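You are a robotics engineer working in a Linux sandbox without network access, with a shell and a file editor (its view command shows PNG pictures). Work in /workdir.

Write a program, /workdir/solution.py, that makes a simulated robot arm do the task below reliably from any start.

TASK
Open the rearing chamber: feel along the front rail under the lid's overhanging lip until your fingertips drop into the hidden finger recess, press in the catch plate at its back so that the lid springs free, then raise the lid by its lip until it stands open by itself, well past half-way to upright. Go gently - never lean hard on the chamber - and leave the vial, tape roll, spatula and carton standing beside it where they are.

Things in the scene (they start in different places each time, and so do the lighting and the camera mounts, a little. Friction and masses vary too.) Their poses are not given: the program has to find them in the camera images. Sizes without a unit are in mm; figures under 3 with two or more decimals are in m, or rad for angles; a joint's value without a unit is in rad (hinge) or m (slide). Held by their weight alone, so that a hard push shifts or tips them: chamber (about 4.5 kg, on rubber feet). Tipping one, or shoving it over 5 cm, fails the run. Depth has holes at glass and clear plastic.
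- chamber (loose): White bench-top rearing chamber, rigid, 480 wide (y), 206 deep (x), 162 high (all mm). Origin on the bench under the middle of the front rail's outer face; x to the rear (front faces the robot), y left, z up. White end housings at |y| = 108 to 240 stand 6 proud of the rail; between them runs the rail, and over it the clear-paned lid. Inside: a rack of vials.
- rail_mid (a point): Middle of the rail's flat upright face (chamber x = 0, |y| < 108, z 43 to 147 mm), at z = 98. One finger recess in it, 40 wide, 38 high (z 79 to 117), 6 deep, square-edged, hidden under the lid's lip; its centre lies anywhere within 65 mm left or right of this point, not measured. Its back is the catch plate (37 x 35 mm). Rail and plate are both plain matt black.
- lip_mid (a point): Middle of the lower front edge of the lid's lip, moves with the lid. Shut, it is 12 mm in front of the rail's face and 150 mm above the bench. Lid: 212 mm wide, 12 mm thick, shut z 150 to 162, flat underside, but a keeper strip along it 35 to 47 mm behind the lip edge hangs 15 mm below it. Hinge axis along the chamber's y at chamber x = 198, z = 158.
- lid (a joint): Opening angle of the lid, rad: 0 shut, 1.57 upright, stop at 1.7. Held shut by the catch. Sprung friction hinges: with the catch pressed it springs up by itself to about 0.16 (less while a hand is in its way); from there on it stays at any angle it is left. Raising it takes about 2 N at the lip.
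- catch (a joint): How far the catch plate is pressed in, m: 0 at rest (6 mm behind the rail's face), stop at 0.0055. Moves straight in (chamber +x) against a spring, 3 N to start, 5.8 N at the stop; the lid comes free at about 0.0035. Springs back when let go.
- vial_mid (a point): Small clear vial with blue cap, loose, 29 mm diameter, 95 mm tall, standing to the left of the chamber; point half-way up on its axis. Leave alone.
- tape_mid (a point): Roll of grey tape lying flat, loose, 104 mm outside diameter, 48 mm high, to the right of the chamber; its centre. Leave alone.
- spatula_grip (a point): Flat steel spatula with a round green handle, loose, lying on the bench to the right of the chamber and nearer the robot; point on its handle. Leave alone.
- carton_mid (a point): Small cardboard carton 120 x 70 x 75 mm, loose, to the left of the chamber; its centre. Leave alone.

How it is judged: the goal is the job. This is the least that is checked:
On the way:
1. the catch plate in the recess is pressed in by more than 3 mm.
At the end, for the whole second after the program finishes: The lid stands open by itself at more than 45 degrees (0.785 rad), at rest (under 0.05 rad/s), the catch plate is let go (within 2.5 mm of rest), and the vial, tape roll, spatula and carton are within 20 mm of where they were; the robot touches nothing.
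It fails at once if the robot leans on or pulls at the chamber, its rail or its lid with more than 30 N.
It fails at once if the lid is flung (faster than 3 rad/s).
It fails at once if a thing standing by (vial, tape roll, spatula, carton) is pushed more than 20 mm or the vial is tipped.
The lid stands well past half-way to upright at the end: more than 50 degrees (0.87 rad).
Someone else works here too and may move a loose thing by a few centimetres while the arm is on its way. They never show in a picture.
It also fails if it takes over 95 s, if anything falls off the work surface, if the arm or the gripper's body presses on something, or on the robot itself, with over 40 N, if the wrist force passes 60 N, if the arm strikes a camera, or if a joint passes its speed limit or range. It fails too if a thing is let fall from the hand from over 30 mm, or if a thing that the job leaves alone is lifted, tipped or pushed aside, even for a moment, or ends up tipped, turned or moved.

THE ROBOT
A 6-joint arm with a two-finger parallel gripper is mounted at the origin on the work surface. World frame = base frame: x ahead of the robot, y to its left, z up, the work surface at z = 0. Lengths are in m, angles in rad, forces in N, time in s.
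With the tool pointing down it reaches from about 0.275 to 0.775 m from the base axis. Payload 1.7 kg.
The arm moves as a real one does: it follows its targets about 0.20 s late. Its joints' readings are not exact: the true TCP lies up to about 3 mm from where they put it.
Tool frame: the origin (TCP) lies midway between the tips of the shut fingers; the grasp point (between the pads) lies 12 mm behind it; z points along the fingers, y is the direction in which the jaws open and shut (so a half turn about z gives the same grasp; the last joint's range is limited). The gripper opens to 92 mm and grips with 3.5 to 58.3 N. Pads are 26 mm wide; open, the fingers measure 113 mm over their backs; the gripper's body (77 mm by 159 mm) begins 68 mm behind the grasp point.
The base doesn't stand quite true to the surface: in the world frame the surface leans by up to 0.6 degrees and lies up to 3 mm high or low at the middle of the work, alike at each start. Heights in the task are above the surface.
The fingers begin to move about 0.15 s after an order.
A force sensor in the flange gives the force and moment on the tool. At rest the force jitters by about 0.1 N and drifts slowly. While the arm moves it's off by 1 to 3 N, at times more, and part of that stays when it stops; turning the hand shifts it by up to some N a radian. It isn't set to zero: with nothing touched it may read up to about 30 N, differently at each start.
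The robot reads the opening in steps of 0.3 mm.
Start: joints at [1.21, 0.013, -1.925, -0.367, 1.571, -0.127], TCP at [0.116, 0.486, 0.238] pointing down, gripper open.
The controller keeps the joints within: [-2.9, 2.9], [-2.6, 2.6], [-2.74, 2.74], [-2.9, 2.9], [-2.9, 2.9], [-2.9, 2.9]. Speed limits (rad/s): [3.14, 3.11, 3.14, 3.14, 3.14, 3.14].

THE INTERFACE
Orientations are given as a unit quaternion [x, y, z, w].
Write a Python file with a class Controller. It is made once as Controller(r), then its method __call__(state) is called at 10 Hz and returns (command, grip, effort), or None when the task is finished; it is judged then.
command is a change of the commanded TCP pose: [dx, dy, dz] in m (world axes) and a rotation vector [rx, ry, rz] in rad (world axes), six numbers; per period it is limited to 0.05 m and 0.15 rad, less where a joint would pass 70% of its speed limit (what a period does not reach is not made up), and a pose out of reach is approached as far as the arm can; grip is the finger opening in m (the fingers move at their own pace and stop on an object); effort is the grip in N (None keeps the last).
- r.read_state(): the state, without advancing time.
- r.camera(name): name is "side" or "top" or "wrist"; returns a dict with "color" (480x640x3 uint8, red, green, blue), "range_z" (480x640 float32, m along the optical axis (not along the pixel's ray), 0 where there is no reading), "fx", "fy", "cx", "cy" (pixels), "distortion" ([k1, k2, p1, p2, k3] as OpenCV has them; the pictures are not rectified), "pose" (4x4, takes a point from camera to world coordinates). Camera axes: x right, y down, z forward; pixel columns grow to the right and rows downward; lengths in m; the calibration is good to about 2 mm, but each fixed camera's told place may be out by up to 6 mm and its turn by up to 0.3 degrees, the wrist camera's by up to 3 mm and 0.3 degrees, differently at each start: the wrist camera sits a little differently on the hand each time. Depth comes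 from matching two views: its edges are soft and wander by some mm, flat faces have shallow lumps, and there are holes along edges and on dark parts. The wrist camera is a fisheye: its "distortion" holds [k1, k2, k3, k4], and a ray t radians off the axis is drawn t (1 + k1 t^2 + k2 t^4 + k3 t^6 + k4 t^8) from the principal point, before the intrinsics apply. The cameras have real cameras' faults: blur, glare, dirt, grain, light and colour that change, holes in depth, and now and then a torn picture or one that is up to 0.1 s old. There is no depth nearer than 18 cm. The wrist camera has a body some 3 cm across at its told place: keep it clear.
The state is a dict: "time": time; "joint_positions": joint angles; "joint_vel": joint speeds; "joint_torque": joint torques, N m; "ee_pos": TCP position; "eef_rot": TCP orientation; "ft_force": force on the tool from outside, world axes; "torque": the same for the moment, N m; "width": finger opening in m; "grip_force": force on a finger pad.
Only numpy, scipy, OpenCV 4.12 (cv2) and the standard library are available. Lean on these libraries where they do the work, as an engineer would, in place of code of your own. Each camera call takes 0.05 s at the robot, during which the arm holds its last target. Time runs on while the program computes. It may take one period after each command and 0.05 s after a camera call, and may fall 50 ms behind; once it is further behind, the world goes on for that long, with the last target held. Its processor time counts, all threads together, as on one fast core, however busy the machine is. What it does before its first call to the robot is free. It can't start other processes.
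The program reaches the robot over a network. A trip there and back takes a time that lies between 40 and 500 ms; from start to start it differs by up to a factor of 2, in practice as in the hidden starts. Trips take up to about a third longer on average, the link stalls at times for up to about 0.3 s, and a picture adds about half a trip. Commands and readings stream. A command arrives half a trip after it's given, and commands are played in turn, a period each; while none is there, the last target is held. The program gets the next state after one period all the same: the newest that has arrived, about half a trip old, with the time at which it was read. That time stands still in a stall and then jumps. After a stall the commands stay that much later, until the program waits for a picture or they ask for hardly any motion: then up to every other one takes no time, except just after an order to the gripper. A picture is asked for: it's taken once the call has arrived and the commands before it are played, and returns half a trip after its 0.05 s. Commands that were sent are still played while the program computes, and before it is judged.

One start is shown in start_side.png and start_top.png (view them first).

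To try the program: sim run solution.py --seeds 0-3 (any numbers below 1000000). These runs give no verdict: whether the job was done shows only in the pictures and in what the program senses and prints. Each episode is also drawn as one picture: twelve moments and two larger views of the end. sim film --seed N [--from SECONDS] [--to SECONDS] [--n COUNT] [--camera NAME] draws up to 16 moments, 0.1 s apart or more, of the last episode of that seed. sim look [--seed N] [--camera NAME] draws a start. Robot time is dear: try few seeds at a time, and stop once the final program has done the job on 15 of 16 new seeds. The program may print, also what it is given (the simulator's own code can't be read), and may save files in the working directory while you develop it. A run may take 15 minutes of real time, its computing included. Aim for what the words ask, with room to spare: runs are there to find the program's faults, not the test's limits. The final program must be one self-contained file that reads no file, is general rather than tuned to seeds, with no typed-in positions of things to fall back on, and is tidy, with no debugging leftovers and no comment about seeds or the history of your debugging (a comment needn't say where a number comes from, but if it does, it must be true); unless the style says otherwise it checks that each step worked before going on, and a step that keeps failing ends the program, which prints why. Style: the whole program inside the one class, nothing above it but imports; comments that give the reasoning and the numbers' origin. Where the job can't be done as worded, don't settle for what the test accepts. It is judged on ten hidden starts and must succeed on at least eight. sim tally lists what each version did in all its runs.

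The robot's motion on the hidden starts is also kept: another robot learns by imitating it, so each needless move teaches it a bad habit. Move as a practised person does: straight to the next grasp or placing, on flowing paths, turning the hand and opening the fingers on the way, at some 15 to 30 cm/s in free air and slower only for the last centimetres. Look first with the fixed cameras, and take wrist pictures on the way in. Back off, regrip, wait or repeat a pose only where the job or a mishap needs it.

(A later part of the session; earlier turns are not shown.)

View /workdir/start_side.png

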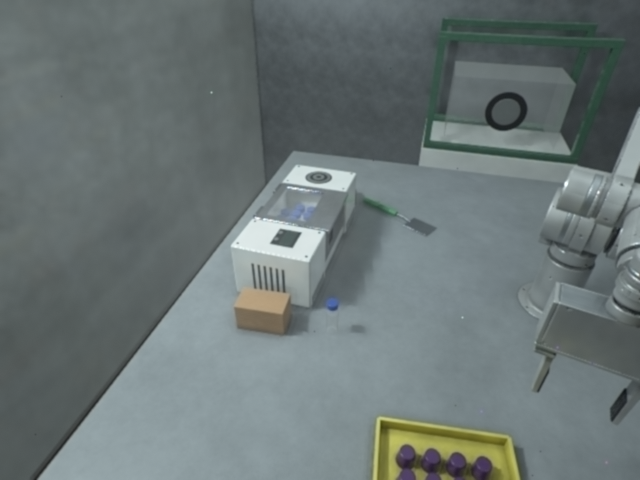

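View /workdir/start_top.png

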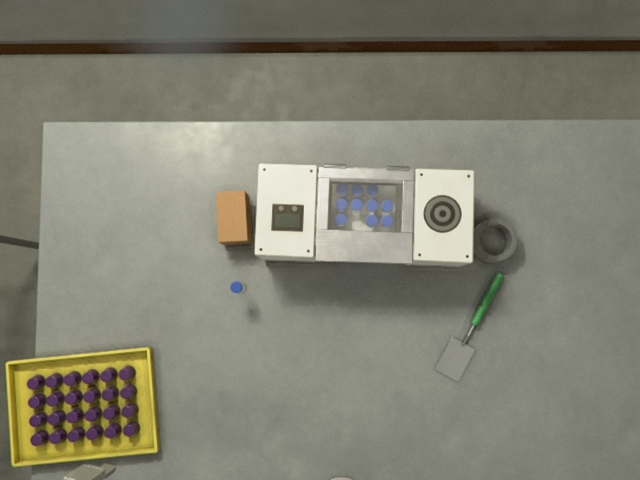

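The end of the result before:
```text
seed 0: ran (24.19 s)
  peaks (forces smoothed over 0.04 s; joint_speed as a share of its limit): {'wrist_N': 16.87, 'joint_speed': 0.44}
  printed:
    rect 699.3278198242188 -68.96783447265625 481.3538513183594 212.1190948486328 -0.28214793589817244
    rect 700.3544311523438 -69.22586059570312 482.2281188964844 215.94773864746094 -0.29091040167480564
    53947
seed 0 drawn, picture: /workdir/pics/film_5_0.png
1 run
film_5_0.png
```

```bash
cd /workdir; cat > dev/v2.py <<'E'
import pickle,numpy as np,cv2,sys
from scipy.spatial.transform import Rotation as Ro
np.set_printoptions(precision=2,suppress=True,linewidth=200)
log,pics,(o,t)=pickle.load(open(f'dev/probe_{sys.argv[1]}.pkl','rb'))
C=Ro.from_euler('z',t).inv()
f0=[l for l in log if l['tag']=='touch'][0]['ft_force']
for i,l in enumerate(log):
    if l['tag']=='touch' and i%4 and log[i+12]['tag']=='touch':continue
    print(i,l['tag'],'%.2f'%l['time'],C.apply(l['p']-o)*1e3,C.apply(l['ee_pos']-o)*1e3,C.apply(l['ft_force']-f0),l['joint_positions'],round(l['width']*1e3,1))
im=[]
for n,c,st in pics[1:]:
    im.append(c['color'][...,::-1])
    if n=='wrist' and len(im)<6:
        h=cv2.applyColorMap(np.clip((c['range_z']-.15)/.25*255,0,255).astype('u1'),cv2.COLORMAP_JET);h[c['range_z']==0]=0; im.append(h)
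while len(im)%3: im.append(im[0]*0)
cv2.imwrite('dev/a.png',np.vstack([np.hstack(im[i:i+3]) for i in range(0,len(im),3)]))
E
python3 dev/v2.py 53947
```

View /workdir/dev/a.png

View /workdir/pics/film_5_0.png

```text
0 fly 0.00 [-620.62  364.2   238.17] [-622.35  364.36  237.97] [-3.05  5.03 -4.99] [ 1.21  0.01 -1.93 -0.37  1.57 -0.13] 92.0
1 fly 0.23 [-615.59  363.69  238.74] [-622.35  364.35  237.94] [-3.09  5.02 -5.06] [ 1.21  0.01 -1.93 -0.37  1.57 -0.13] 92.0
2 fly 0.34 [-607.49  362.82  239.63] [-622.36  364.37  237.98] [-3.16  5.05 -4.84] [ 1.21  0.01 -1.93 -0.37  1.57 -0.13] 92.0
3 fly 0.42 [-596.57  361.55  240.76] [-622.36  364.35  237.95] [-3.24  4.99 -5.06] [ 1.21  0.01 -1.93 -0.37  1.57 -0.13] 87.7
4 fly 0.53 [-583.09  359.81  242.04] [-621.11  364.96  238.63] [-3.77  5.59 -5.85] [ 1.21  0.01 -1.93 -0.37  1.57 -0.13] 60.9
5 fly 0.63 [-567.32  357.52  243.36] [-616.63  364.96  239.58] [-3.92  5.68 -5.45] [ 1.2   0.01 -1.93 -0.38  1.56 -0.12] 34.4
6 fly 0.72 [-549.54  354.61  244.63] [-610.56  363.94  239.96] [-3.94  4.61 -5.16] [ 1.19  0.   -1.94 -0.39  1.56 -0.12] 12.2
7 fly 0.84 [-530.03  351.    245.75] [-597.88  362.22  241.14] [-3.21  4.56 -4.92] [ 1.17 -0.01 -1.96 -0.41  1.55 -0.12] 1.0
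8 fly 0.93 [-509.05  346.6   246.6 ] [-586.09  360.75  242.32] [-3.22  4.81 -6.23] [ 1.15 -0.02 -1.98 -0.44  1.53 -0.11] 0.3
9 fly 1.04 [-486.88  341.35  247.09] [-569.74  358.45  243.7 ] [-2.85  6.   -4.04] [ 1.13 -0.04 -2.01 -0.47  1.52 -0.1 ] 0.3
10 fly 1.12 [-463.79  335.18  247.12] [-555.59  356.25  244.74] [-3.07  5.88 -4.65] [ 1.1  -0.05 -2.03 -0.5   1.5  -0.1 ] 0.3
11 fly 1.23 [-440.03  328.03  246.63] [-535.29  352.73  246.03] [-2.57  5.66 -4.8 ] [ 1.07 -0.07 -2.06 -0.55  1.49 -0.09] 0.3
12 fly 1.32 [-415.84  319.87  245.53] [-516.7   349.07  246.94] [-3.37  5.07 -4.71] [ 1.04 -0.08 -2.09 -0.59  1.47 -0.08] 0.3
13 fly 1.42 [-391.45  310.69  243.77] [-497.    344.72  247.58] [-2.61  5.09 -5.44] [ 1.01 -0.09 -2.13 -0.65  1.45 -0.07] 0.3
14 fly 1.54 [-367.08  300.47  241.31] [-468.7   337.58  247.89] [-2.43  6.19 -4.  ] [ 0.96 -0.09 -2.17 -0.73  1.43 -0.06] 0.3
15 fly 1.63 [-342.93  289.24  238.13] [-447.17  331.37  247.93] [-1.09  5.13 -2.44] [ 0.92 -0.09 -2.21 -0.8   1.41 -0.06] 0.3
16 fly 1.73 [-319.19  277.04  234.22] [-423.16  323.76  249.36] [-0.29  6.21 -3.33] [ 0.88 -0.09 -2.25 -0.89  1.39 -0.05] 0.3
17 fly 1.83 [-296.02  263.93  229.59] [-398.83  315.13  248.73] [-0.95  5.1  -3.14] [ 0.83 -0.08 -2.28 -0.98  1.37 -0.04] 0.3
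18 fly 1.94 [-273.57  250.    224.28] [-372.45  304.47  246.19] [ 1.26  4.96 -3.42] [ 0.78 -0.05 -2.32 -1.1   1.35 -0.03] 0.3
19 fly 2.04 [-251.99  235.35  218.33] [-348.25  293.61  243.26] [ 0.97  5.12 -3.03] [ 0.74 -0.01 -2.36 -1.21  1.34 -0.02] 0.3
20 fly 2.14 [-231.38  220.12  211.81] [-324.37  281.77  239.71] [-1.52  5.04 -2.01] [ 0.69  0.04 -2.39 -1.34  1.32 -0.01] 0.3
21 fly 2.24 [-211.85  204.46  204.8 ] [-301.01  268.96  235.44] [ 0.91  3.14 -1.73] [ 0.64  0.1  -2.41 -1.47  1.31 -0.  ] 0.3
22 fly 2.34 [-193.49  188.54  197.4 ] [-278.35  255.27  230.4 ] [ 0.62  4.97 -1.94] [ 0.59  0.17 -2.42 -1.6   1.3   0.01] 0.3
23 fly 2.42 [-176.36  172.55  189.74] [-261.88  244.51  226.22] [ 0.74  3.9  -1.8 ] [ 0.56  0.23 -2.43 -1.71  1.29  0.02] 0.3
24 fly 2.53 [-160.53  156.7   181.93] [-237.56  226.8   218.6 ] [-2.18  1.93 -0.75] [ 0.5   0.34 -2.43 -1.86  1.28  0.03] 0.3
25 fly 2.63 [-146.04  141.22  174.12] [-218.47  210.5   210.47] [ 0.67  2.42 -1.4 ] [ 0.46  0.43 -2.43 -1.99  1.27  0.04] 0.3
26 fly 2.73 [-132.94  126.33  166.47] [-199.73  194.71  203.3 ] [ 1.47  3.87 -3.08] [ 0.41  0.53 -2.41 -2.11  1.27  0.06] 0.3
27 fly 2.83 [-121.25  112.29  159.12] [-182.11  178.85  195.93] [ 0.89  3.4  -0.95] [ 0.37  0.62 -2.39 -2.22  1.26  0.07] 0.3
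28 fly 2.94 [-111.01   99.34  152.26] [-164.58  161.64  187.55] [ 1.78  3.1  -1.02] [ 0.32  0.71 -2.36 -2.32  1.26  0.08] 0.3
29 fly 3.03 [-102.23   87.74  146.03] [-150.98  147.34  180.42] [1.82 0.78 1.31] [ 0.29  0.78 -2.32 -2.39  1.26  0.1 ] 0.3
30 fly 3.13 [-94.95  77.74 140.61] [-137.47  132.23  172.72] [ 0.52  1.28 -0.62] [ 0.25  0.86 -2.29 -2.46  1.26  0.11] 0.3
31 fly 3.23 [-89.2   69.58 136.15] [-125.38  117.88  165.3 ] [ 1.7   0.46 -1.17] [ 0.21  0.92 -2.25 -2.52  1.26  0.12] 0.3
32 fly 3.33 [-85.01  63.49 132.81] [-114.74  104.53  158.28] [ 1.46  0.25 -1.09] [ 0.18  0.98 -2.21 -2.56  1.26  0.14] 0.3
33 fly 3.43 [-82.45  59.7  130.72] [-105.59   92.44  151.83] [0.47 0.66 0.81] [ 0.16  1.03 -2.18 -2.6   1.26  0.15] 0.3
34 fly 3.54 [-81.58  58.4  130.  ] [-97.33  81.02 145.72] [ 1.37  0.19 -1.81] [ 0.13  1.07 -2.15 -2.63  1.26  0.16] 0.3
35 fly 3.63 [-81.58  58.4  130.  ] [-91.73  72.97 141.35] [-0.08 -0.29 -1.74] [ 0.11  1.1  -2.12 -2.65  1.26  0.17] 0.3
36 fly 3.73 [-81.58  58.4  130.  ] [-87.05  66.29 137.24] [ 0.64  0.09 -0.21] [ 0.1   1.13 -2.1  -2.66  1.26  0.18] 0.3
37 fly 3.82 [-81.58  58.4  130.  ] [-84.41  62.53 134.32] [ 1.57  0.34 -0.15] [ 0.09  1.14 -2.09 -2.67  1.26  0.18] 0.3
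38 fly 3.93 [-81.58  58.4  130.  ] [-82.58  59.79 131.94] [ 0.02  0.19 -0.77] [ 0.08  1.16 -2.08 -2.68  1.26  0.18] 0.3
39 fly 4.04 [-81.58  58.4  130.  ] [-82.02  59.06 131.31] [0.38 0.41 0.2 ] [ 0.08  1.16 -2.07 -2.68  1.26  0.19] 0.3
40 fly 4.13 [-81.58  58.4  130.  ] [-81.81  58.9  131.2 ] [ 0.66 -0.21  0.27] [ 0.08  1.16 -2.07 -2.68  1.26  0.19] 0.3
41 fly 4.24 [-81.58  58.4  130.  ] [-81.69  58.81 130.99] [0.36 0.23 0.38] [ 0.08  1.16 -2.07 -2.68  1.26  0.19] 0.3
42 fly 4.34 [-81.58  58.4  130.  ] [-81.64  58.74 130.8 ] [ 0.4   0.21 -0.14] [ 0.08  1.16 -2.07 -2.68  1.26  0.19] 0.3
43 fly 4.43 [-81.58  58.4  130.  ] [-81.62  58.7  130.67] [ 0.23  0.38 -0.08] [ 0.08  1.16 -2.07 -2.68  1.26  0.19] 0.3
44 fly 4.53 [-81.58  58.4  130.  ] [-81.6   58.66 130.59] [ 0.32  0.36 -0.36] [ 0.08  1.16 -2.07 -2.68  1.26  0.19] 0.3
45 near 4.62 [-79.99  58.44 129.61] [-81.59  58.65 130.54] [ 0.33  0.02 -0.11] [ 0.08  1.16 -2.07 -2.68  1.26  0.19] 0.3
46 near 5.30 [-75.69  58.57 128.54] [-81.57  58.63 130.49] [ 0.44  0.39 -0.25] [ 0.08  1.16 -2.07 -2.68  1.26  0.19] 0.3
47 near 5.41 [-69.36  58.75 126.98] [-81.5   58.65 130.54] [ 0.18  0.3  -0.19] [ 0.08  1.16 -2.07 -2.68  1.26  0.19] 0.3
48 near 5.51 [-61.66  58.96 125.07] [-80.74  58.68 130.95] [ 0.23 -0.32  0.15] [ 0.08  1.16 -2.07 -2.68  1.26  0.19] 0.3
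49 near 5.59 [-53.29  59.2  123.  ] [-78.65  58.69 130.6 ] [-0.62  0.09  0.27] [ 0.08  1.16 -2.06 -2.68  1.26  0.19] 0.3
50 near 5.70 [-44.91  59.44 120.93] [-74.03  58.87 129.09] [ 0.26 -0.29  0.26] [ 0.07  1.17 -2.04 -2.66  1.26  0.18] 0.3
51 near 5.82 [-37.22  59.65 119.02] [-67.39  59.07 127.23] [ 0.5  -0.25  0.26] [ 0.07  1.17 -2.02 -2.65  1.27  0.18] 0.3
52 near 5.91 [-30.88  59.83 117.46] [-60.79  59.27 125.47] [ 0.74 -0.39  0.26] [ 0.06  1.18 -2.   -2.63  1.27  0.18] 0.3
53 near 6.01 [-26.58  59.96 116.39] [-52.83  59.48 123.5 ] [0.31 0.69 0.47] [ 0.06  1.18 -1.97 -2.61  1.28  0.17] 0.3
54 near 6.10 [-25.  60. 116.] [-45.53  59.66 121.67] [0.52 0.73 0.34] [ 0.05  1.19 -1.95 -2.59  1.28  0.17] 0.3
55 near 6.22 [-25.  60. 116.] [-37.12  59.88 119.55] [ 0.71 -1.33  0.32] [ 0.04  1.2  -1.92 -2.57  1.29  0.17] 0.3
56 near 6.30 [-25.  60. 116.] [-32.22  59.99 118.32] [ 0.05 -0.77  0.03] [ 0.04  1.2  -1.9  -2.56  1.29  0.17] 0.3
57 near 6.42 [-25.  60. 116.] [-27.76  60.11 117.18] [-0.02 -0.04 -0.44] [ 0.04  1.21 -1.88 -2.55  1.3   0.16] 0.3
58 near 6.50 [-25.  60. 116.] [-26.27  60.14 116.77] [ 0.12 -0.04 -0.05] [ 0.04  1.21 -1.88 -2.54  1.3   0.16] 0.3
59 near 6.61 [-25.  60. 116.] [-25.55  60.22 116.53] [ 0.32  0.14 -0.21] [ 0.03  1.21 -1.88 -2.54  1.3   0.16] 0.3
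60 near 6.72 [-25.  60. 116.] [-25.27  60.26 116.5 ] [ 0.2  -0.15  0.07] [ 0.03  1.21 -1.87 -2.54  1.3   0.16] 0.3
61 near 6.82 [-25.  60. 116.] [-25.15  60.29 116.47] [ 0.35  0.17 -0.19] [ 0.03  1.21 -1.87 -2.54  1.3   0.16] 0.3
62 near 6.90 [-25.  60. 116.] [-25.08  60.27 116.5 ] [ 0.02 -0.18  0.29] [ 0.03  1.21 -1.87 -2.54  1.3   0.16] 0.3
63 near 7.02 [-25.  60. 116.] [-25.05  60.26 116.49] [ 0.09  0.13 -0.08] [ 0.03  1.21 -1.87 -2.54  1.3   0.16] 0.3
64 near 7.12 [-25.  60. 116.] [-25.02  60.25 116.49] [ 0.21  0.07 -0.03] [ 0.03  1.21 -1.87 -2.54  1.3   0.16] 0.3
68 touch 7.87 [-23.8  60.  116. ] [-24.88  60.26 116.49] [0.29 0.1  0.06] [ 0.03  1.21 -1.87 -2.54  1.3   0.16] 0.3
72 touch 8.28 [-22.6  60.  116. ] [-23.69  60.18 116.5 ] [ 0.32  0.06 -0.08] [ 0.03  1.21 -1.87 -2.54  1.3   0.16] 0.3
76 touch 8.68 [-21.4  60.  116. ] [-22.53  60.23 116.5 ] [ 0.31 -0.19 -0.19] [ 0.03  1.21 -1.87 -2.53  1.3   0.16] 0.3
80 touch 9.07 [-20.2  60.  116. ] [-21.35  60.24 116.5 ] [ 0.29 -0.27  0.12] [ 0.03  1.21 -1.86 -2.53  1.3   0.16] 0.3
84 touch 9.45 [-19.  60. 116.] [-20.23  60.23 116.49] [ 0.32 -0.07 -0.02] [ 0.03  1.21 -1.86 -2.53  1.3   0.16] 0.3
88 touch 9.88 [-17.8  60.  116. ] [-18.96  60.25 116.49] [ 0.32 -0.14 -0.01] [ 0.03  1.21 -1.85 -2.52  1.3   0.16] 0.3
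92 touch 10.28 [-16.6  60.  116. ] [-17.76  60.24 116.49] [ 0.46 -0.44  0.15] [ 0.03  1.21 -1.85 -2.52  1.3   0.16] 0.3
96 touch 10.68 [-15.4  60.  116. ] [-16.56  60.24 116.5 ] [ 0.44 -0.05  0.3 ] [ 0.03  1.21 -1.85 -2.52  1.3   0.16] 0.3
100 touch 11.08 [-14.2  60.  116. ] [-15.33  60.24 116.49] [ 0.48 -0.23 -0.36] [ 0.03  1.21 -1.84 -2.51  1.3   0.16] 0.3
104 touch 11.48 [-13.  60. 116.] [-14.14  60.22 116.48] [ 0.12  0.02 -0.55] [ 0.03  1.21 -1.84 -2.51  1.3   0.16] 0.3
108 touch 11.87 [-11.8  60.  116. ] [-13.    60.26 116.49] [ 0.12 -0.31 -0.03] [ 0.03  1.21 -1.84 -2.51  1.31  0.16] 0.3
109 touch 11.98 [-11.5  60.  116. ] [-12.63  60.23 116.49] [ 0.74  0.1  -0.07] [ 0.03  1.21 -1.83 -2.51  1.31  0.16] 0.3
110 touch 12.08 [-11.2  60.  116. ] [-12.34  60.24 116.48] [ 0.53 -0.05 -0.14] [ 0.03  1.21 -1.83 -2.5   1.31  0.16] 0.3
111 touch 12.18 [-10.9  60.  116. ] [-12.06  60.24 116.5 ] [ 0.61 -0.16 -0.3 ] [ 0.02  1.21 -1.83 -2.5   1.31  0.16] 0.3
112 touch 12.28 [-10.6  60.  116. ] [-11.74  60.24 116.48] [ 0.4   0.06 -0.31] [ 0.02  1.21 -1.83 -2.5   1.31  0.16] 0.3
113 touch 12.37 [-10.3  60.  116. ] [-11.49  60.26 116.48] [ 0.47  0.24 -0.15] [ 0.02  1.21 -1.83 -2.5   1.31  0.16] 0.3
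114 touch 12.46 [-10.  60. 116.] [-11.21  60.23 116.49] [-0.03  0.18 -0.15] [ 0.02  1.21 -1.83 -2.5   1.31  0.16] 0.3
115 touch 12.57 [ -9.7  60.  116. ] [-10.89  60.24 116.49] [ 0.33  0.48 -0.23] [ 0.02  1.21 -1.83 -2.5   1.31  0.16] 0.3
116 touch 12.68 [ -9.4  60.  116. ] [-10.56  60.22 116.48] [ 0.38  0.06 -0.19] [ 0.02  1.21 -1.83 -2.5   1.31  0.16] 0.3
117 touch 12.76 [ -9.1  60.  116. ] [-10.32  60.24 116.49] [0.37 0.09 0.17] [ 0.02  1.21 -1.83 -2.5   1.31  0.16] 0.3
118 touch 12.88 [ -8.8  60.  116. ] [-10.    60.24 116.48] [-0.58  0.28  0.06] [ 0.02  1.21 -1.83 -2.5   1.31  0.16] 0.3
119 touch 12.97 [ -8.5  60.  116. ] [ -9.83  60.26 116.48] [-2.75 -0.21  0.38] [ 0.02  1.21 -1.83 -2.5   1.31  0.16] 0.3
120 hold 13.07 [ -8.5  60.  116. ] [ -9.67  60.27 116.45] [-5.83 -0.72  0.63] [ 0.02  1.22 -1.83 -2.5   1.31  0.16] 0.3
121 hold 13.18 [ -8.5  60.  116. ] [ -9.54  60.3  116.48] [-8.94 -1.23  1.31] [ 0.02  1.22 -1.82 -2.5   1.31  0.16] 0.3
122 hold 13.28 [ -8.5  60.  116. ] [ -9.43  60.31 116.47] [-11.88  -2.07   1.82] [ 0.02  1.22 -1.82 -2.5   1.31  0.16] 0.3
123 hold 13.38 [ -8.5  60.  116. ] [ -9.38  60.33 116.47] [-12.94  -2.1    2.01] [ 0.02  1.22 -1.82 -2.5   1.31  0.16] 0.3
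124 hold 13.47 [ -8.5  60.  116. ] [ -9.35  60.32 116.48] [-13.78  -2.49   2.13] [ 0.02  1.22 -1.82 -2.5   1.31  0.16] 0.3
125 hold 13.57 [ -8.5  60.  116. ] [ -9.35  60.32 116.46] [-13.81  -2.49   2.09] [ 0.02  1.22 -1.82 -2.5   1.31  0.16] 0.3
126 hold 13.68 [ -8.5  60.  116. ] [ -9.34  60.31 116.45] [-14.1   -2.26   2.28] [ 0.02  1.22 -1.82 -2.5   1.31  0.16] 0.3
127 hold 13.78 [ -8.5  60.  116. ] [ -9.35  60.32 116.46] [-14.16  -2.39   2.28] [ 0.02  1.22 -1.82 -2.5   1.31  0.16] 0.3
128 hold 13.88 [ -8.5  60.  116. ] [ -9.34  60.33 116.45] [-13.88  -2.4    2.02] [ 0.02  1.22 -1.82 -2.5   1.31  0.16] 0.3
129 hold 13.97 [ -8.5  60.  116. ] [ -9.35  60.33 116.45] [-14.13  -2.56   2.32] [ 0.02  1.22 -1.82 -2.5   1.31  0.16] 0.3
130 hold 14.08 [ -8.5  60.  116. ] [ -9.34  60.31 116.45] [-14.09  -2.45   2.35] [ 0.02  1.22 -1.82 -2.5   1.31  0.16] 0.3
131 hold 14.16 [ -8.5  60.  116. ] [ -9.35  60.34 116.46] [-13.92  -2.45   2.33] [ 0.02  1.22 -1.82 -2.5   1.31  0.16] 0.3
132 hold 14.28 [ -8.5  60.  116. ] [ -9.34  60.32 116.46] [-14.23  -2.38   2.24] [ 0.02  1.22 -1.82 -2.5   1.31  0.16] 0.3
133 hold 14.37 [ -8.5  60.  116. ] [ -9.34  60.34 116.47] [-14.28  -2.4    2.41] [ 0.02  1.22 -1.82 -2.5   1.31  0.16] 0.3
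134 hold 14.47 [ -8.5  60.  116. ] [ -9.35  60.33 116.46] [-14.03  -2.44   2.34] [ 0.02  1.22 -1.82 -2.5   1.31  0.16] 0.3
135 slide 14.57 [ -8.5  58.5 116. ] [ -9.35  60.33 116.47] [-14.01  -2.4    2.47] [ 0.02  1.22 -1.82 -2.5   1.31  0.16] 0.3
136 slide 14.87 [ -8.5  57.  116. ] [ -9.35  60.33 116.46] [-14.26  -2.24   2.21] [ 0.02  1.22 -1.82 -2.5   1.31  0.16] 0.3
137 slide 14.97 [ -8.5  55.5 116. ] [ -9.33  60.31 116.44] [-15.1   -2.09   2.59] [ 0.02  1.22 -1.82 -2.5   1.31  0.16] 0.3
138 slide 15.07 [ -8.5  54.  116. ] [ -9.17  60.26 116.41] [-15.52   0.04   3.95] [ 0.02  1.22 -1.82 -2.5   1.31  0.15] 0.3
139 slide 15.17 [ -8.5  52.5 116. ] [ -8.94  60.15 116.38] [-16.12   2.78   4.64] [ 0.02  1.22 -1.82 -2.5   1.31  0.15] 0.3
140 slide 15.26 [ -8.5  51.  116. ] [ -8.73  60.02 116.45] [-14.58   5.42   2.61] [ 0.02  1.22 -1.82 -2.5   1.32  0.15] 0.3
141 slide 15.37 [ -8.5  49.5 116. ] [ -8.68  59.73 116.47] [-11.84   9.36   1.99] [ 0.02  1.22 -1.82 -2.5   1.32  0.15] 0.3
142 slide 15.47 [ -8.5  48.  116. ] [ -8.73  58.91 116.34] [-10.63  10.63   1.41] [ 0.01  1.22 -1.83 -2.5   1.33  0.15] 0.3
143 slide 15.57 [ -8.5  46.5 116. ] [ -8.75  57.31 116.16] [-10.11   9.96   1.34] [ 0.01  1.22 -1.83 -2.5   1.33  0.15] 0.3
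144 slide 15.67 [ -8.5  45.  116. ] [ -8.75  55.91 116.06] [-9.52 10.65  0.27] [ 0.01  1.22 -1.83 -2.5   1.33  0.14] 0.3
145 slide 15.78 [ -8.5  43.5 116. ] [ -8.76  54.28 115.97] [-10.    10.97   0.12] [ 0.    1.22 -1.83 -2.51  1.34  0.14] 0.3
146 slide 15.87 [ -8.5  42.  116. ] [ -8.76  52.87 115.9 ] [-10.15  10.8    0.12] [ 0.    1.22 -1.83 -2.51  1.34  0.14] 0.3
147 slide 15.97 [ -8.5  40.5 116. ] [ -8.75  51.25 115.87] [-10.44  11.07   0.05] [-0.    1.22 -1.84 -2.51  1.34  0.14] 0.3
148 slide 16.07 [ -8.5  39.  116. ] [ -8.76  49.92 115.82] [-9.75 10.5   0.  ] [-0.01  1.22 -1.84 -2.51  1.34  0.14] 0.3
149 slide 16.16 [ -8.5  37.5 116. ] [ -8.75  48.55 115.8 ] [-10.23  10.61  -0.04] [-0.01  1.22 -1.84 -2.52  1.35  0.14] 0.3
150 slide 16.27 [ -8.5  36.  116. ] [ -8.75  46.86 115.78] [-10.03  10.7    0.13] [-0.01  1.22 -1.84 -2.52  1.35  0.13] 0.3
151 slide 16.36 [ -8.5  34.5 116. ] [ -8.76  45.63 115.76] [-9.97 10.23  0.08] [-0.02  1.22 -1.84 -2.52  1.35  0.13] 0.3
152 slide 16.40 [ -8.5  33.  116. ] [ -8.75  45.   115.75] [-10.71  10.02   0.07] [-0.02  1.22 -1.84 -2.52  1.35  0.13] 0.3
153 slide 16.57 [ -8.5  31.5 116. ] [ -8.74  42.52 115.77] [-10.18  11.1    0.01] [-0.02  1.22 -1.85 -2.52  1.36  0.13] 0.3
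154 slide 16.67 [ -8.5  30.  116. ] [ -8.74  41.44 115.74] [-10.43  11.03   0.07] [-0.03  1.22 -1.85 -2.53  1.36  0.13] 0.3
155 slide 16.77 [ -8.5  28.5 116. ] [ -8.74  40.24 115.73] [-10.55  10.51  -0.25] [-0.03  1.22 -1.85 -2.53  1.36  0.13] 0.3
156 slide 16.88 [ -8.5  27.  116. ] [ -8.75  38.73 115.72] [-10.04  10.94   0.03] [-0.03  1.22 -1.85 -2.53  1.37  0.12] 0.3
157 slide 16.97 [ -8.5  25.5 116. ] [ -8.73  37.37 115.72] [-10.48   9.98  -0.25] [-0.03  1.22 -1.85 -2.53  1.37  0.12] 0.3
158 slide 17.05 [ -8.5  24.  116. ] [ -8.73  36.16 115.74] [-10.06  10.42   0.22] [-0.04  1.22 -1.85 -2.53  1.37  0.12] 0.3
159 slide 17.16 [ -8.5  22.5 116. ] [ -8.73  34.55 115.73] [-10.82  11.1    0.33] [-0.04  1.22 -1.86 -2.53  1.37  0.12] 0.3
160 slide 17.27 [ -8.5  21.  116. ] [ -8.71  32.93 115.73] [-10.49  10.81  -0.13] [-0.05  1.22 -1.86 -2.54  1.38  0.12] 0.3
161 slide 17.38 [ -8.5  19.5 116. ] [ -8.72  31.3  115.71] [-10.47  10.6   -0.57] [-0.05  1.22 -1.86 -2.54  1.38  0.11] 0.3
162 slide 17.46 [ -8.5  18.  116. ] [ -8.71  30.09 115.73] [-10.76  10.9   -0.53] [-0.05  1.22 -1.86 -2.54  1.38  0.11] 0.3
163 slide 17.57 [ -8.5  16.5 116. ] [ -8.72  28.49 115.73] [-11.09  11.67  -1.27] [-0.06  1.22 -1.86 -2.54  1.39  0.11] 0.3
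164 slide 17.67 [ -8.5  15.  116. ] [ -8.71  27.02 115.72] [-11.31  10.56  -0.41] [-0.06  1.22 -1.86 -2.54  1.39  0.11] 0.3
165 slide 17.77 [ -8.5  13.5 116. ] [ -8.62  25.16 115.73] [-10.41   9.69  -0.6 ] [-0.06  1.22 -1.87 -2.55  1.39  0.11] 0.3
166 slide 17.87 [ -8.5  12.  116. ] [ -8.58  23.61 115.75] [-10.07  11.22  -0.31] [-0.07  1.22 -1.87 -2.55  1.4   0.11] 0.3
167 slide 17.97 [ -8.5  10.5 116. ] [ -8.58  22.1  115.77] [-10.06   9.97   0.04] [-0.07  1.22 -1.87 -2.55  1.4   0.1 ] 0.3
168 slide 18.06 [ -8.5   9.  116. ] [ -8.57  20.65 115.77] [-10.15  10.27  -0.26] [-0.07  1.22 -1.87 -2.55  1.4   0.1 ] 0.3
169 slide 18.17 [ -8.5   7.5 116. ] [ -8.57  19.14 115.78] [-10.06  10.7   -0.48] [-0.08  1.22 -1.87 -2.55  1.4   0.1 ] 0.3
170 slide 18.27 [ -8.5   6.  116. ] [ -8.56  17.56 115.83] [-10.27  10.43  -0.35] [-0.08  1.22 -1.87 -2.56  1.41  0.1 ] 0.3
171 slide 18.37 [ -8.5   4.5 116. ] [ -8.56  16.21 115.83] [-10.18  10.56   0.2 ] [-0.08  1.22 -1.87 -2.56  1.41  0.1 ] 0.3
172 slide 18.38 [ -8.5   3.  116. ] [ -8.56  16.09 115.83] [-10.19  10.88   0.26] [-0.08  1.22 -1.87 -2.56  1.41  0.1 ] 0.3
173 slide 18.56 [ -8.5   1.5 116. ] [ -8.56  13.37 115.84] [-11.    10.71   0.44] [-0.09  1.22 -1.88 -2.56  1.42  0.09] 0.3
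174 slide 18.67 [ -8.5   0.  116. ] [ -8.55  11.74 115.85] [-10.69  10.67  -0.57] [-0.09  1.22 -1.88 -2.56  1.42  0.09] 0.3
175 hold2 18.77 [ -8.5   0.  116. ] [ -8.54  10.13 115.88] [-10.67  10.93  -0.1 ] [-0.1   1.22 -1.88 -2.57  1.42  0.09] 0.3
176 hold2 18.87 [ -8.5   0.  116. ] [ -8.54   8.78 115.91] [-10.71  11.25  -0.44] [-0.1   1.22 -1.88 -2.57  1.43  0.09] 0.3
177 hold2 18.96 [ -8.5   0.  116. ] [ -8.54   7.44 115.9 ] [-10.41  11.09  -0.21] [-0.11  1.22 -1.88 -2.57  1.43  0.09] 0.3
178 hold2 19.07 [ -8.5   0.  116. ] [ -8.53   5.98 115.92] [-10.84  10.73  -0.37] [-0.11  1.22 -1.88 -2.57  1.43  0.08] 0.3
179 hold2 19.17 [ -8.5   0.  116. ] [ -8.54   5.34 115.91] [-10.54  11.22  -0.17] [-0.11  1.22 -1.89 -2.57  1.43  0.08] 0.3
180 hold2 19.25 [ -8.5   0.  116. ] [ -8.53   5.22 115.9 ] [-10.91  11.09  -0.17] [-0.11  1.22 -1.89 -2.57  1.43  0.08] 0.3
181 hold2 19.36 [ -8.5   0.  116. ] [ -8.53   5.1  115.92] [-10.95  11.28  -0.74] [-0.11  1.22 -1.89 -2.57  1.43  0.08] 0.3
182 hold2 19.47 [ -8.5   0.  116. ] [ -8.53   5.1  115.93] [-10.87  11.31  -0.31] [-0.11  1.22 -1.89 -2.57  1.43  0.08] 0.3
183 hold2 19.57 [ -8.5   0.  116. ] [ -8.54   5.13 115.91] [-10.53  11.25  -0.14] [-0.11  1.22 -1.89 -2.57  1.43  0.08] 0.3
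184 hold2 19.66 [ -8.5   0.  116. ] [ -8.54   5.11 115.9 ] [-10.8   11.64  -0.35] [-0.11  1.22 -1.89 -2.57  1.43  0.08] 0.3
185 back 19.77 [ -9.   0. 116.] [ -8.54   5.11 115.91] [-10.77  11.36  -0.41] [-0.11  1.22 -1.89 -2.57  1.43  0.08] 0.3
186 back 19.88 [ -9.5   0.  116. ] [ -8.53   5.1  115.91] [-10.75  11.35  -0.27] [-0.11  1.22 -1.89 -2.57  1.43  0.08] 0.3
187 back 19.98 [-10.   0. 116.] [ -8.54   5.09 115.93] [-10.54  11.28  -0.48] [-0.11  1.22 -1.89 -2.57  1.43  0.08] 0.3
188 back 20.07 [-10.5   0.  116. ] [ -8.56   5.06 115.93] [-9.6  10.34 -0.68] [-0.11  1.22 -1.89 -2.57  1.43  0.08] 0.3
189 back 20.18 [-11.   0. 116.] [ -8.69   4.53 115.93] [-6.59  7.6   0.  ] [-0.11  1.22 -1.89 -2.57  1.43  0.08] 0.3
190 back 20.27 [-11.5   0.  116. ] [ -8.8    3.46 115.96] [-4.06  4.55 -0.57] [-0.11  1.22 -1.89 -2.57  1.43  0.08] 0.3
191 back 20.37 [-12.   0. 116.] [ -8.94   2.45 116.01] [-1.89  2.07  0.04] [-0.11  1.22 -1.89 -2.57  1.43  0.08] 0.3
192 back 20.47 [-12.5   0.  116. ] [ -9.31   0.85 116.29] [ 0.69 -0.15 -0.12] [-0.12  1.22 -1.89 -2.58  1.43  0.08] 0.3
193 back 20.56 [-13.   0. 116.] [ -9.99   0.2  116.3 ] [ 0.98  0.23 -0.19] [-0.12  1.22 -1.89 -2.58  1.43  0.08] 0.3
194 back 20.68 [-13.5   0.  116. ] [-10.89  -0.08 116.16] [ 1.07  0.32 -0.44] [-0.12  1.22 -1.9  -2.58  1.43  0.08] 0.3
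195 back 20.77 [-14.   0. 116.] [-11.47  -0.25 116.12] [ 0.54  0.26 -0.02] [-0.12  1.22 -1.9  -2.58  1.43  0.08] 0.3
196 back 20.85 [-14.5   0.  116. ] [-11.94  -0.38 116.11] [ 0.76 -0.05  0.35] [-0.12  1.22 -1.9  -2.59  1.43  0.08] 0.3
197 back 20.97 [-15.   0. 116.] [-12.56  -0.55 116.11] [ 0.9   0.   -0.35] [-0.12  1.22 -1.9  -2.59  1.43  0.08] 0.3
198 back 21.06 [-15.5   0.  116. ] [-13.03  -0.67 116.08] [ 0.73 -0.13  0.01] [-0.12  1.22 -1.9  -2.59  1.43  0.08] 0.3
199 back 21.15 [-16.   0. 116.] [-13.48  -0.82 116.05] [ 0.86  0.39 -0.03] [-0.12  1.22 -1.9  -2.59  1.43  0.08] 0.3
200 back 21.27 [-16.5   0.  116. ] [-14.06  -0.96 116.02] [0.83 0.37 0.22] [-0.12  1.22 -1.91 -2.59  1.43  0.08] 0.3
201 back 21.37 [-17.   0. 116.] [-14.54  -1.1  116.03] [0.53 0.27 0.23] [-0.12  1.22 -1.91 -2.59  1.42  0.08] 0.3
202 back 21.47 [-17.5   0.  116. ] [-15.08  -0.99 115.99] [ 0.55 -0.01 -0.12] [-0.12  1.22 -1.91 -2.6   1.42  0.08] 0.3
203 back 21.57 [-18.   0. 116.] [-15.69  -0.52 115.99] [ 0.88  0.67 -0.35] [-0.11  1.22 -1.91 -2.6   1.42  0.08] 0.3
204 back 21.67 [-18.5   0.  116. ] [-16.27  -0.16 115.98] [ 0.82  0.4  -0.45] [-0.11  1.22 -1.91 -2.6   1.42  0.08] 0.3
205 back 21.77 [-18.5   0.  116. ] [-16.83   0.03 115.96] [0.93 0.74 0.07] [-0.11  1.22 -1.91 -2.6   1.42  0.09] 0.3
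206 back 21.87 [-18.5   0.  116. ] [-17.35   0.14 115.95] [1.03 0.26 0.38] [-0.11  1.22 -1.92 -2.6   1.42  0.09] 0.3
207 back 21.96 [-18.5   0.  116. ] [-17.83   0.18 115.92] [ 0.94  0.59 -0.03] [-0.11  1.22 -1.92 -2.6   1.42  0.09] 0.3
208 back 22.07 [-18.5   0.  116. ] [-18.32   0.2  115.9 ] [1.03 0.16 0.39] [-0.11  1.22 -1.92 -2.6   1.42  0.09] 0.3
209 back 22.15 [-18.5   0.  116. ] [-18.5    0.22 115.89] [ 0.4   0.2  -0.19] [-0.11  1.22 -1.92 -2.6   1.42  0.09] 0.3
210 back 22.15 [-18.5   0.  116. ] [-18.5    0.22 115.89] [ 0.4   0.2  -0.19] [-0.11  1.22 -1.92 -2.6   1.42  0.09] 0.3
211 back 22.36 [-18.5   0.  116. ] [-18.6    0.21 115.92] [0.57 0.31 0.14] [-0.11  1.22 -1.92 -2.61  1.42  0.09] 0.3
212 back 22.47 [-18.5   0.  116. ] [-18.55   0.23 116.19] [ 0.49  0.11 -0.25] [-0.11  1.22 -1.92 -2.61  1.42  0.09] 0.3
213 back 22.57 [-18.5   0.  116. ] [-18.49   0.24 116.43] [ 0.89 -0.02  0.07] [-0.11  1.21 -1.92 -2.61  1.42  0.09] 0.3
214 back 22.68 [-18.5   0.  116. ] [-18.47   0.23 116.47] [ 0.86 -0.29 -0.18] [-0.11  1.21 -1.92 -2.61  1.42  0.09] 0.3
```

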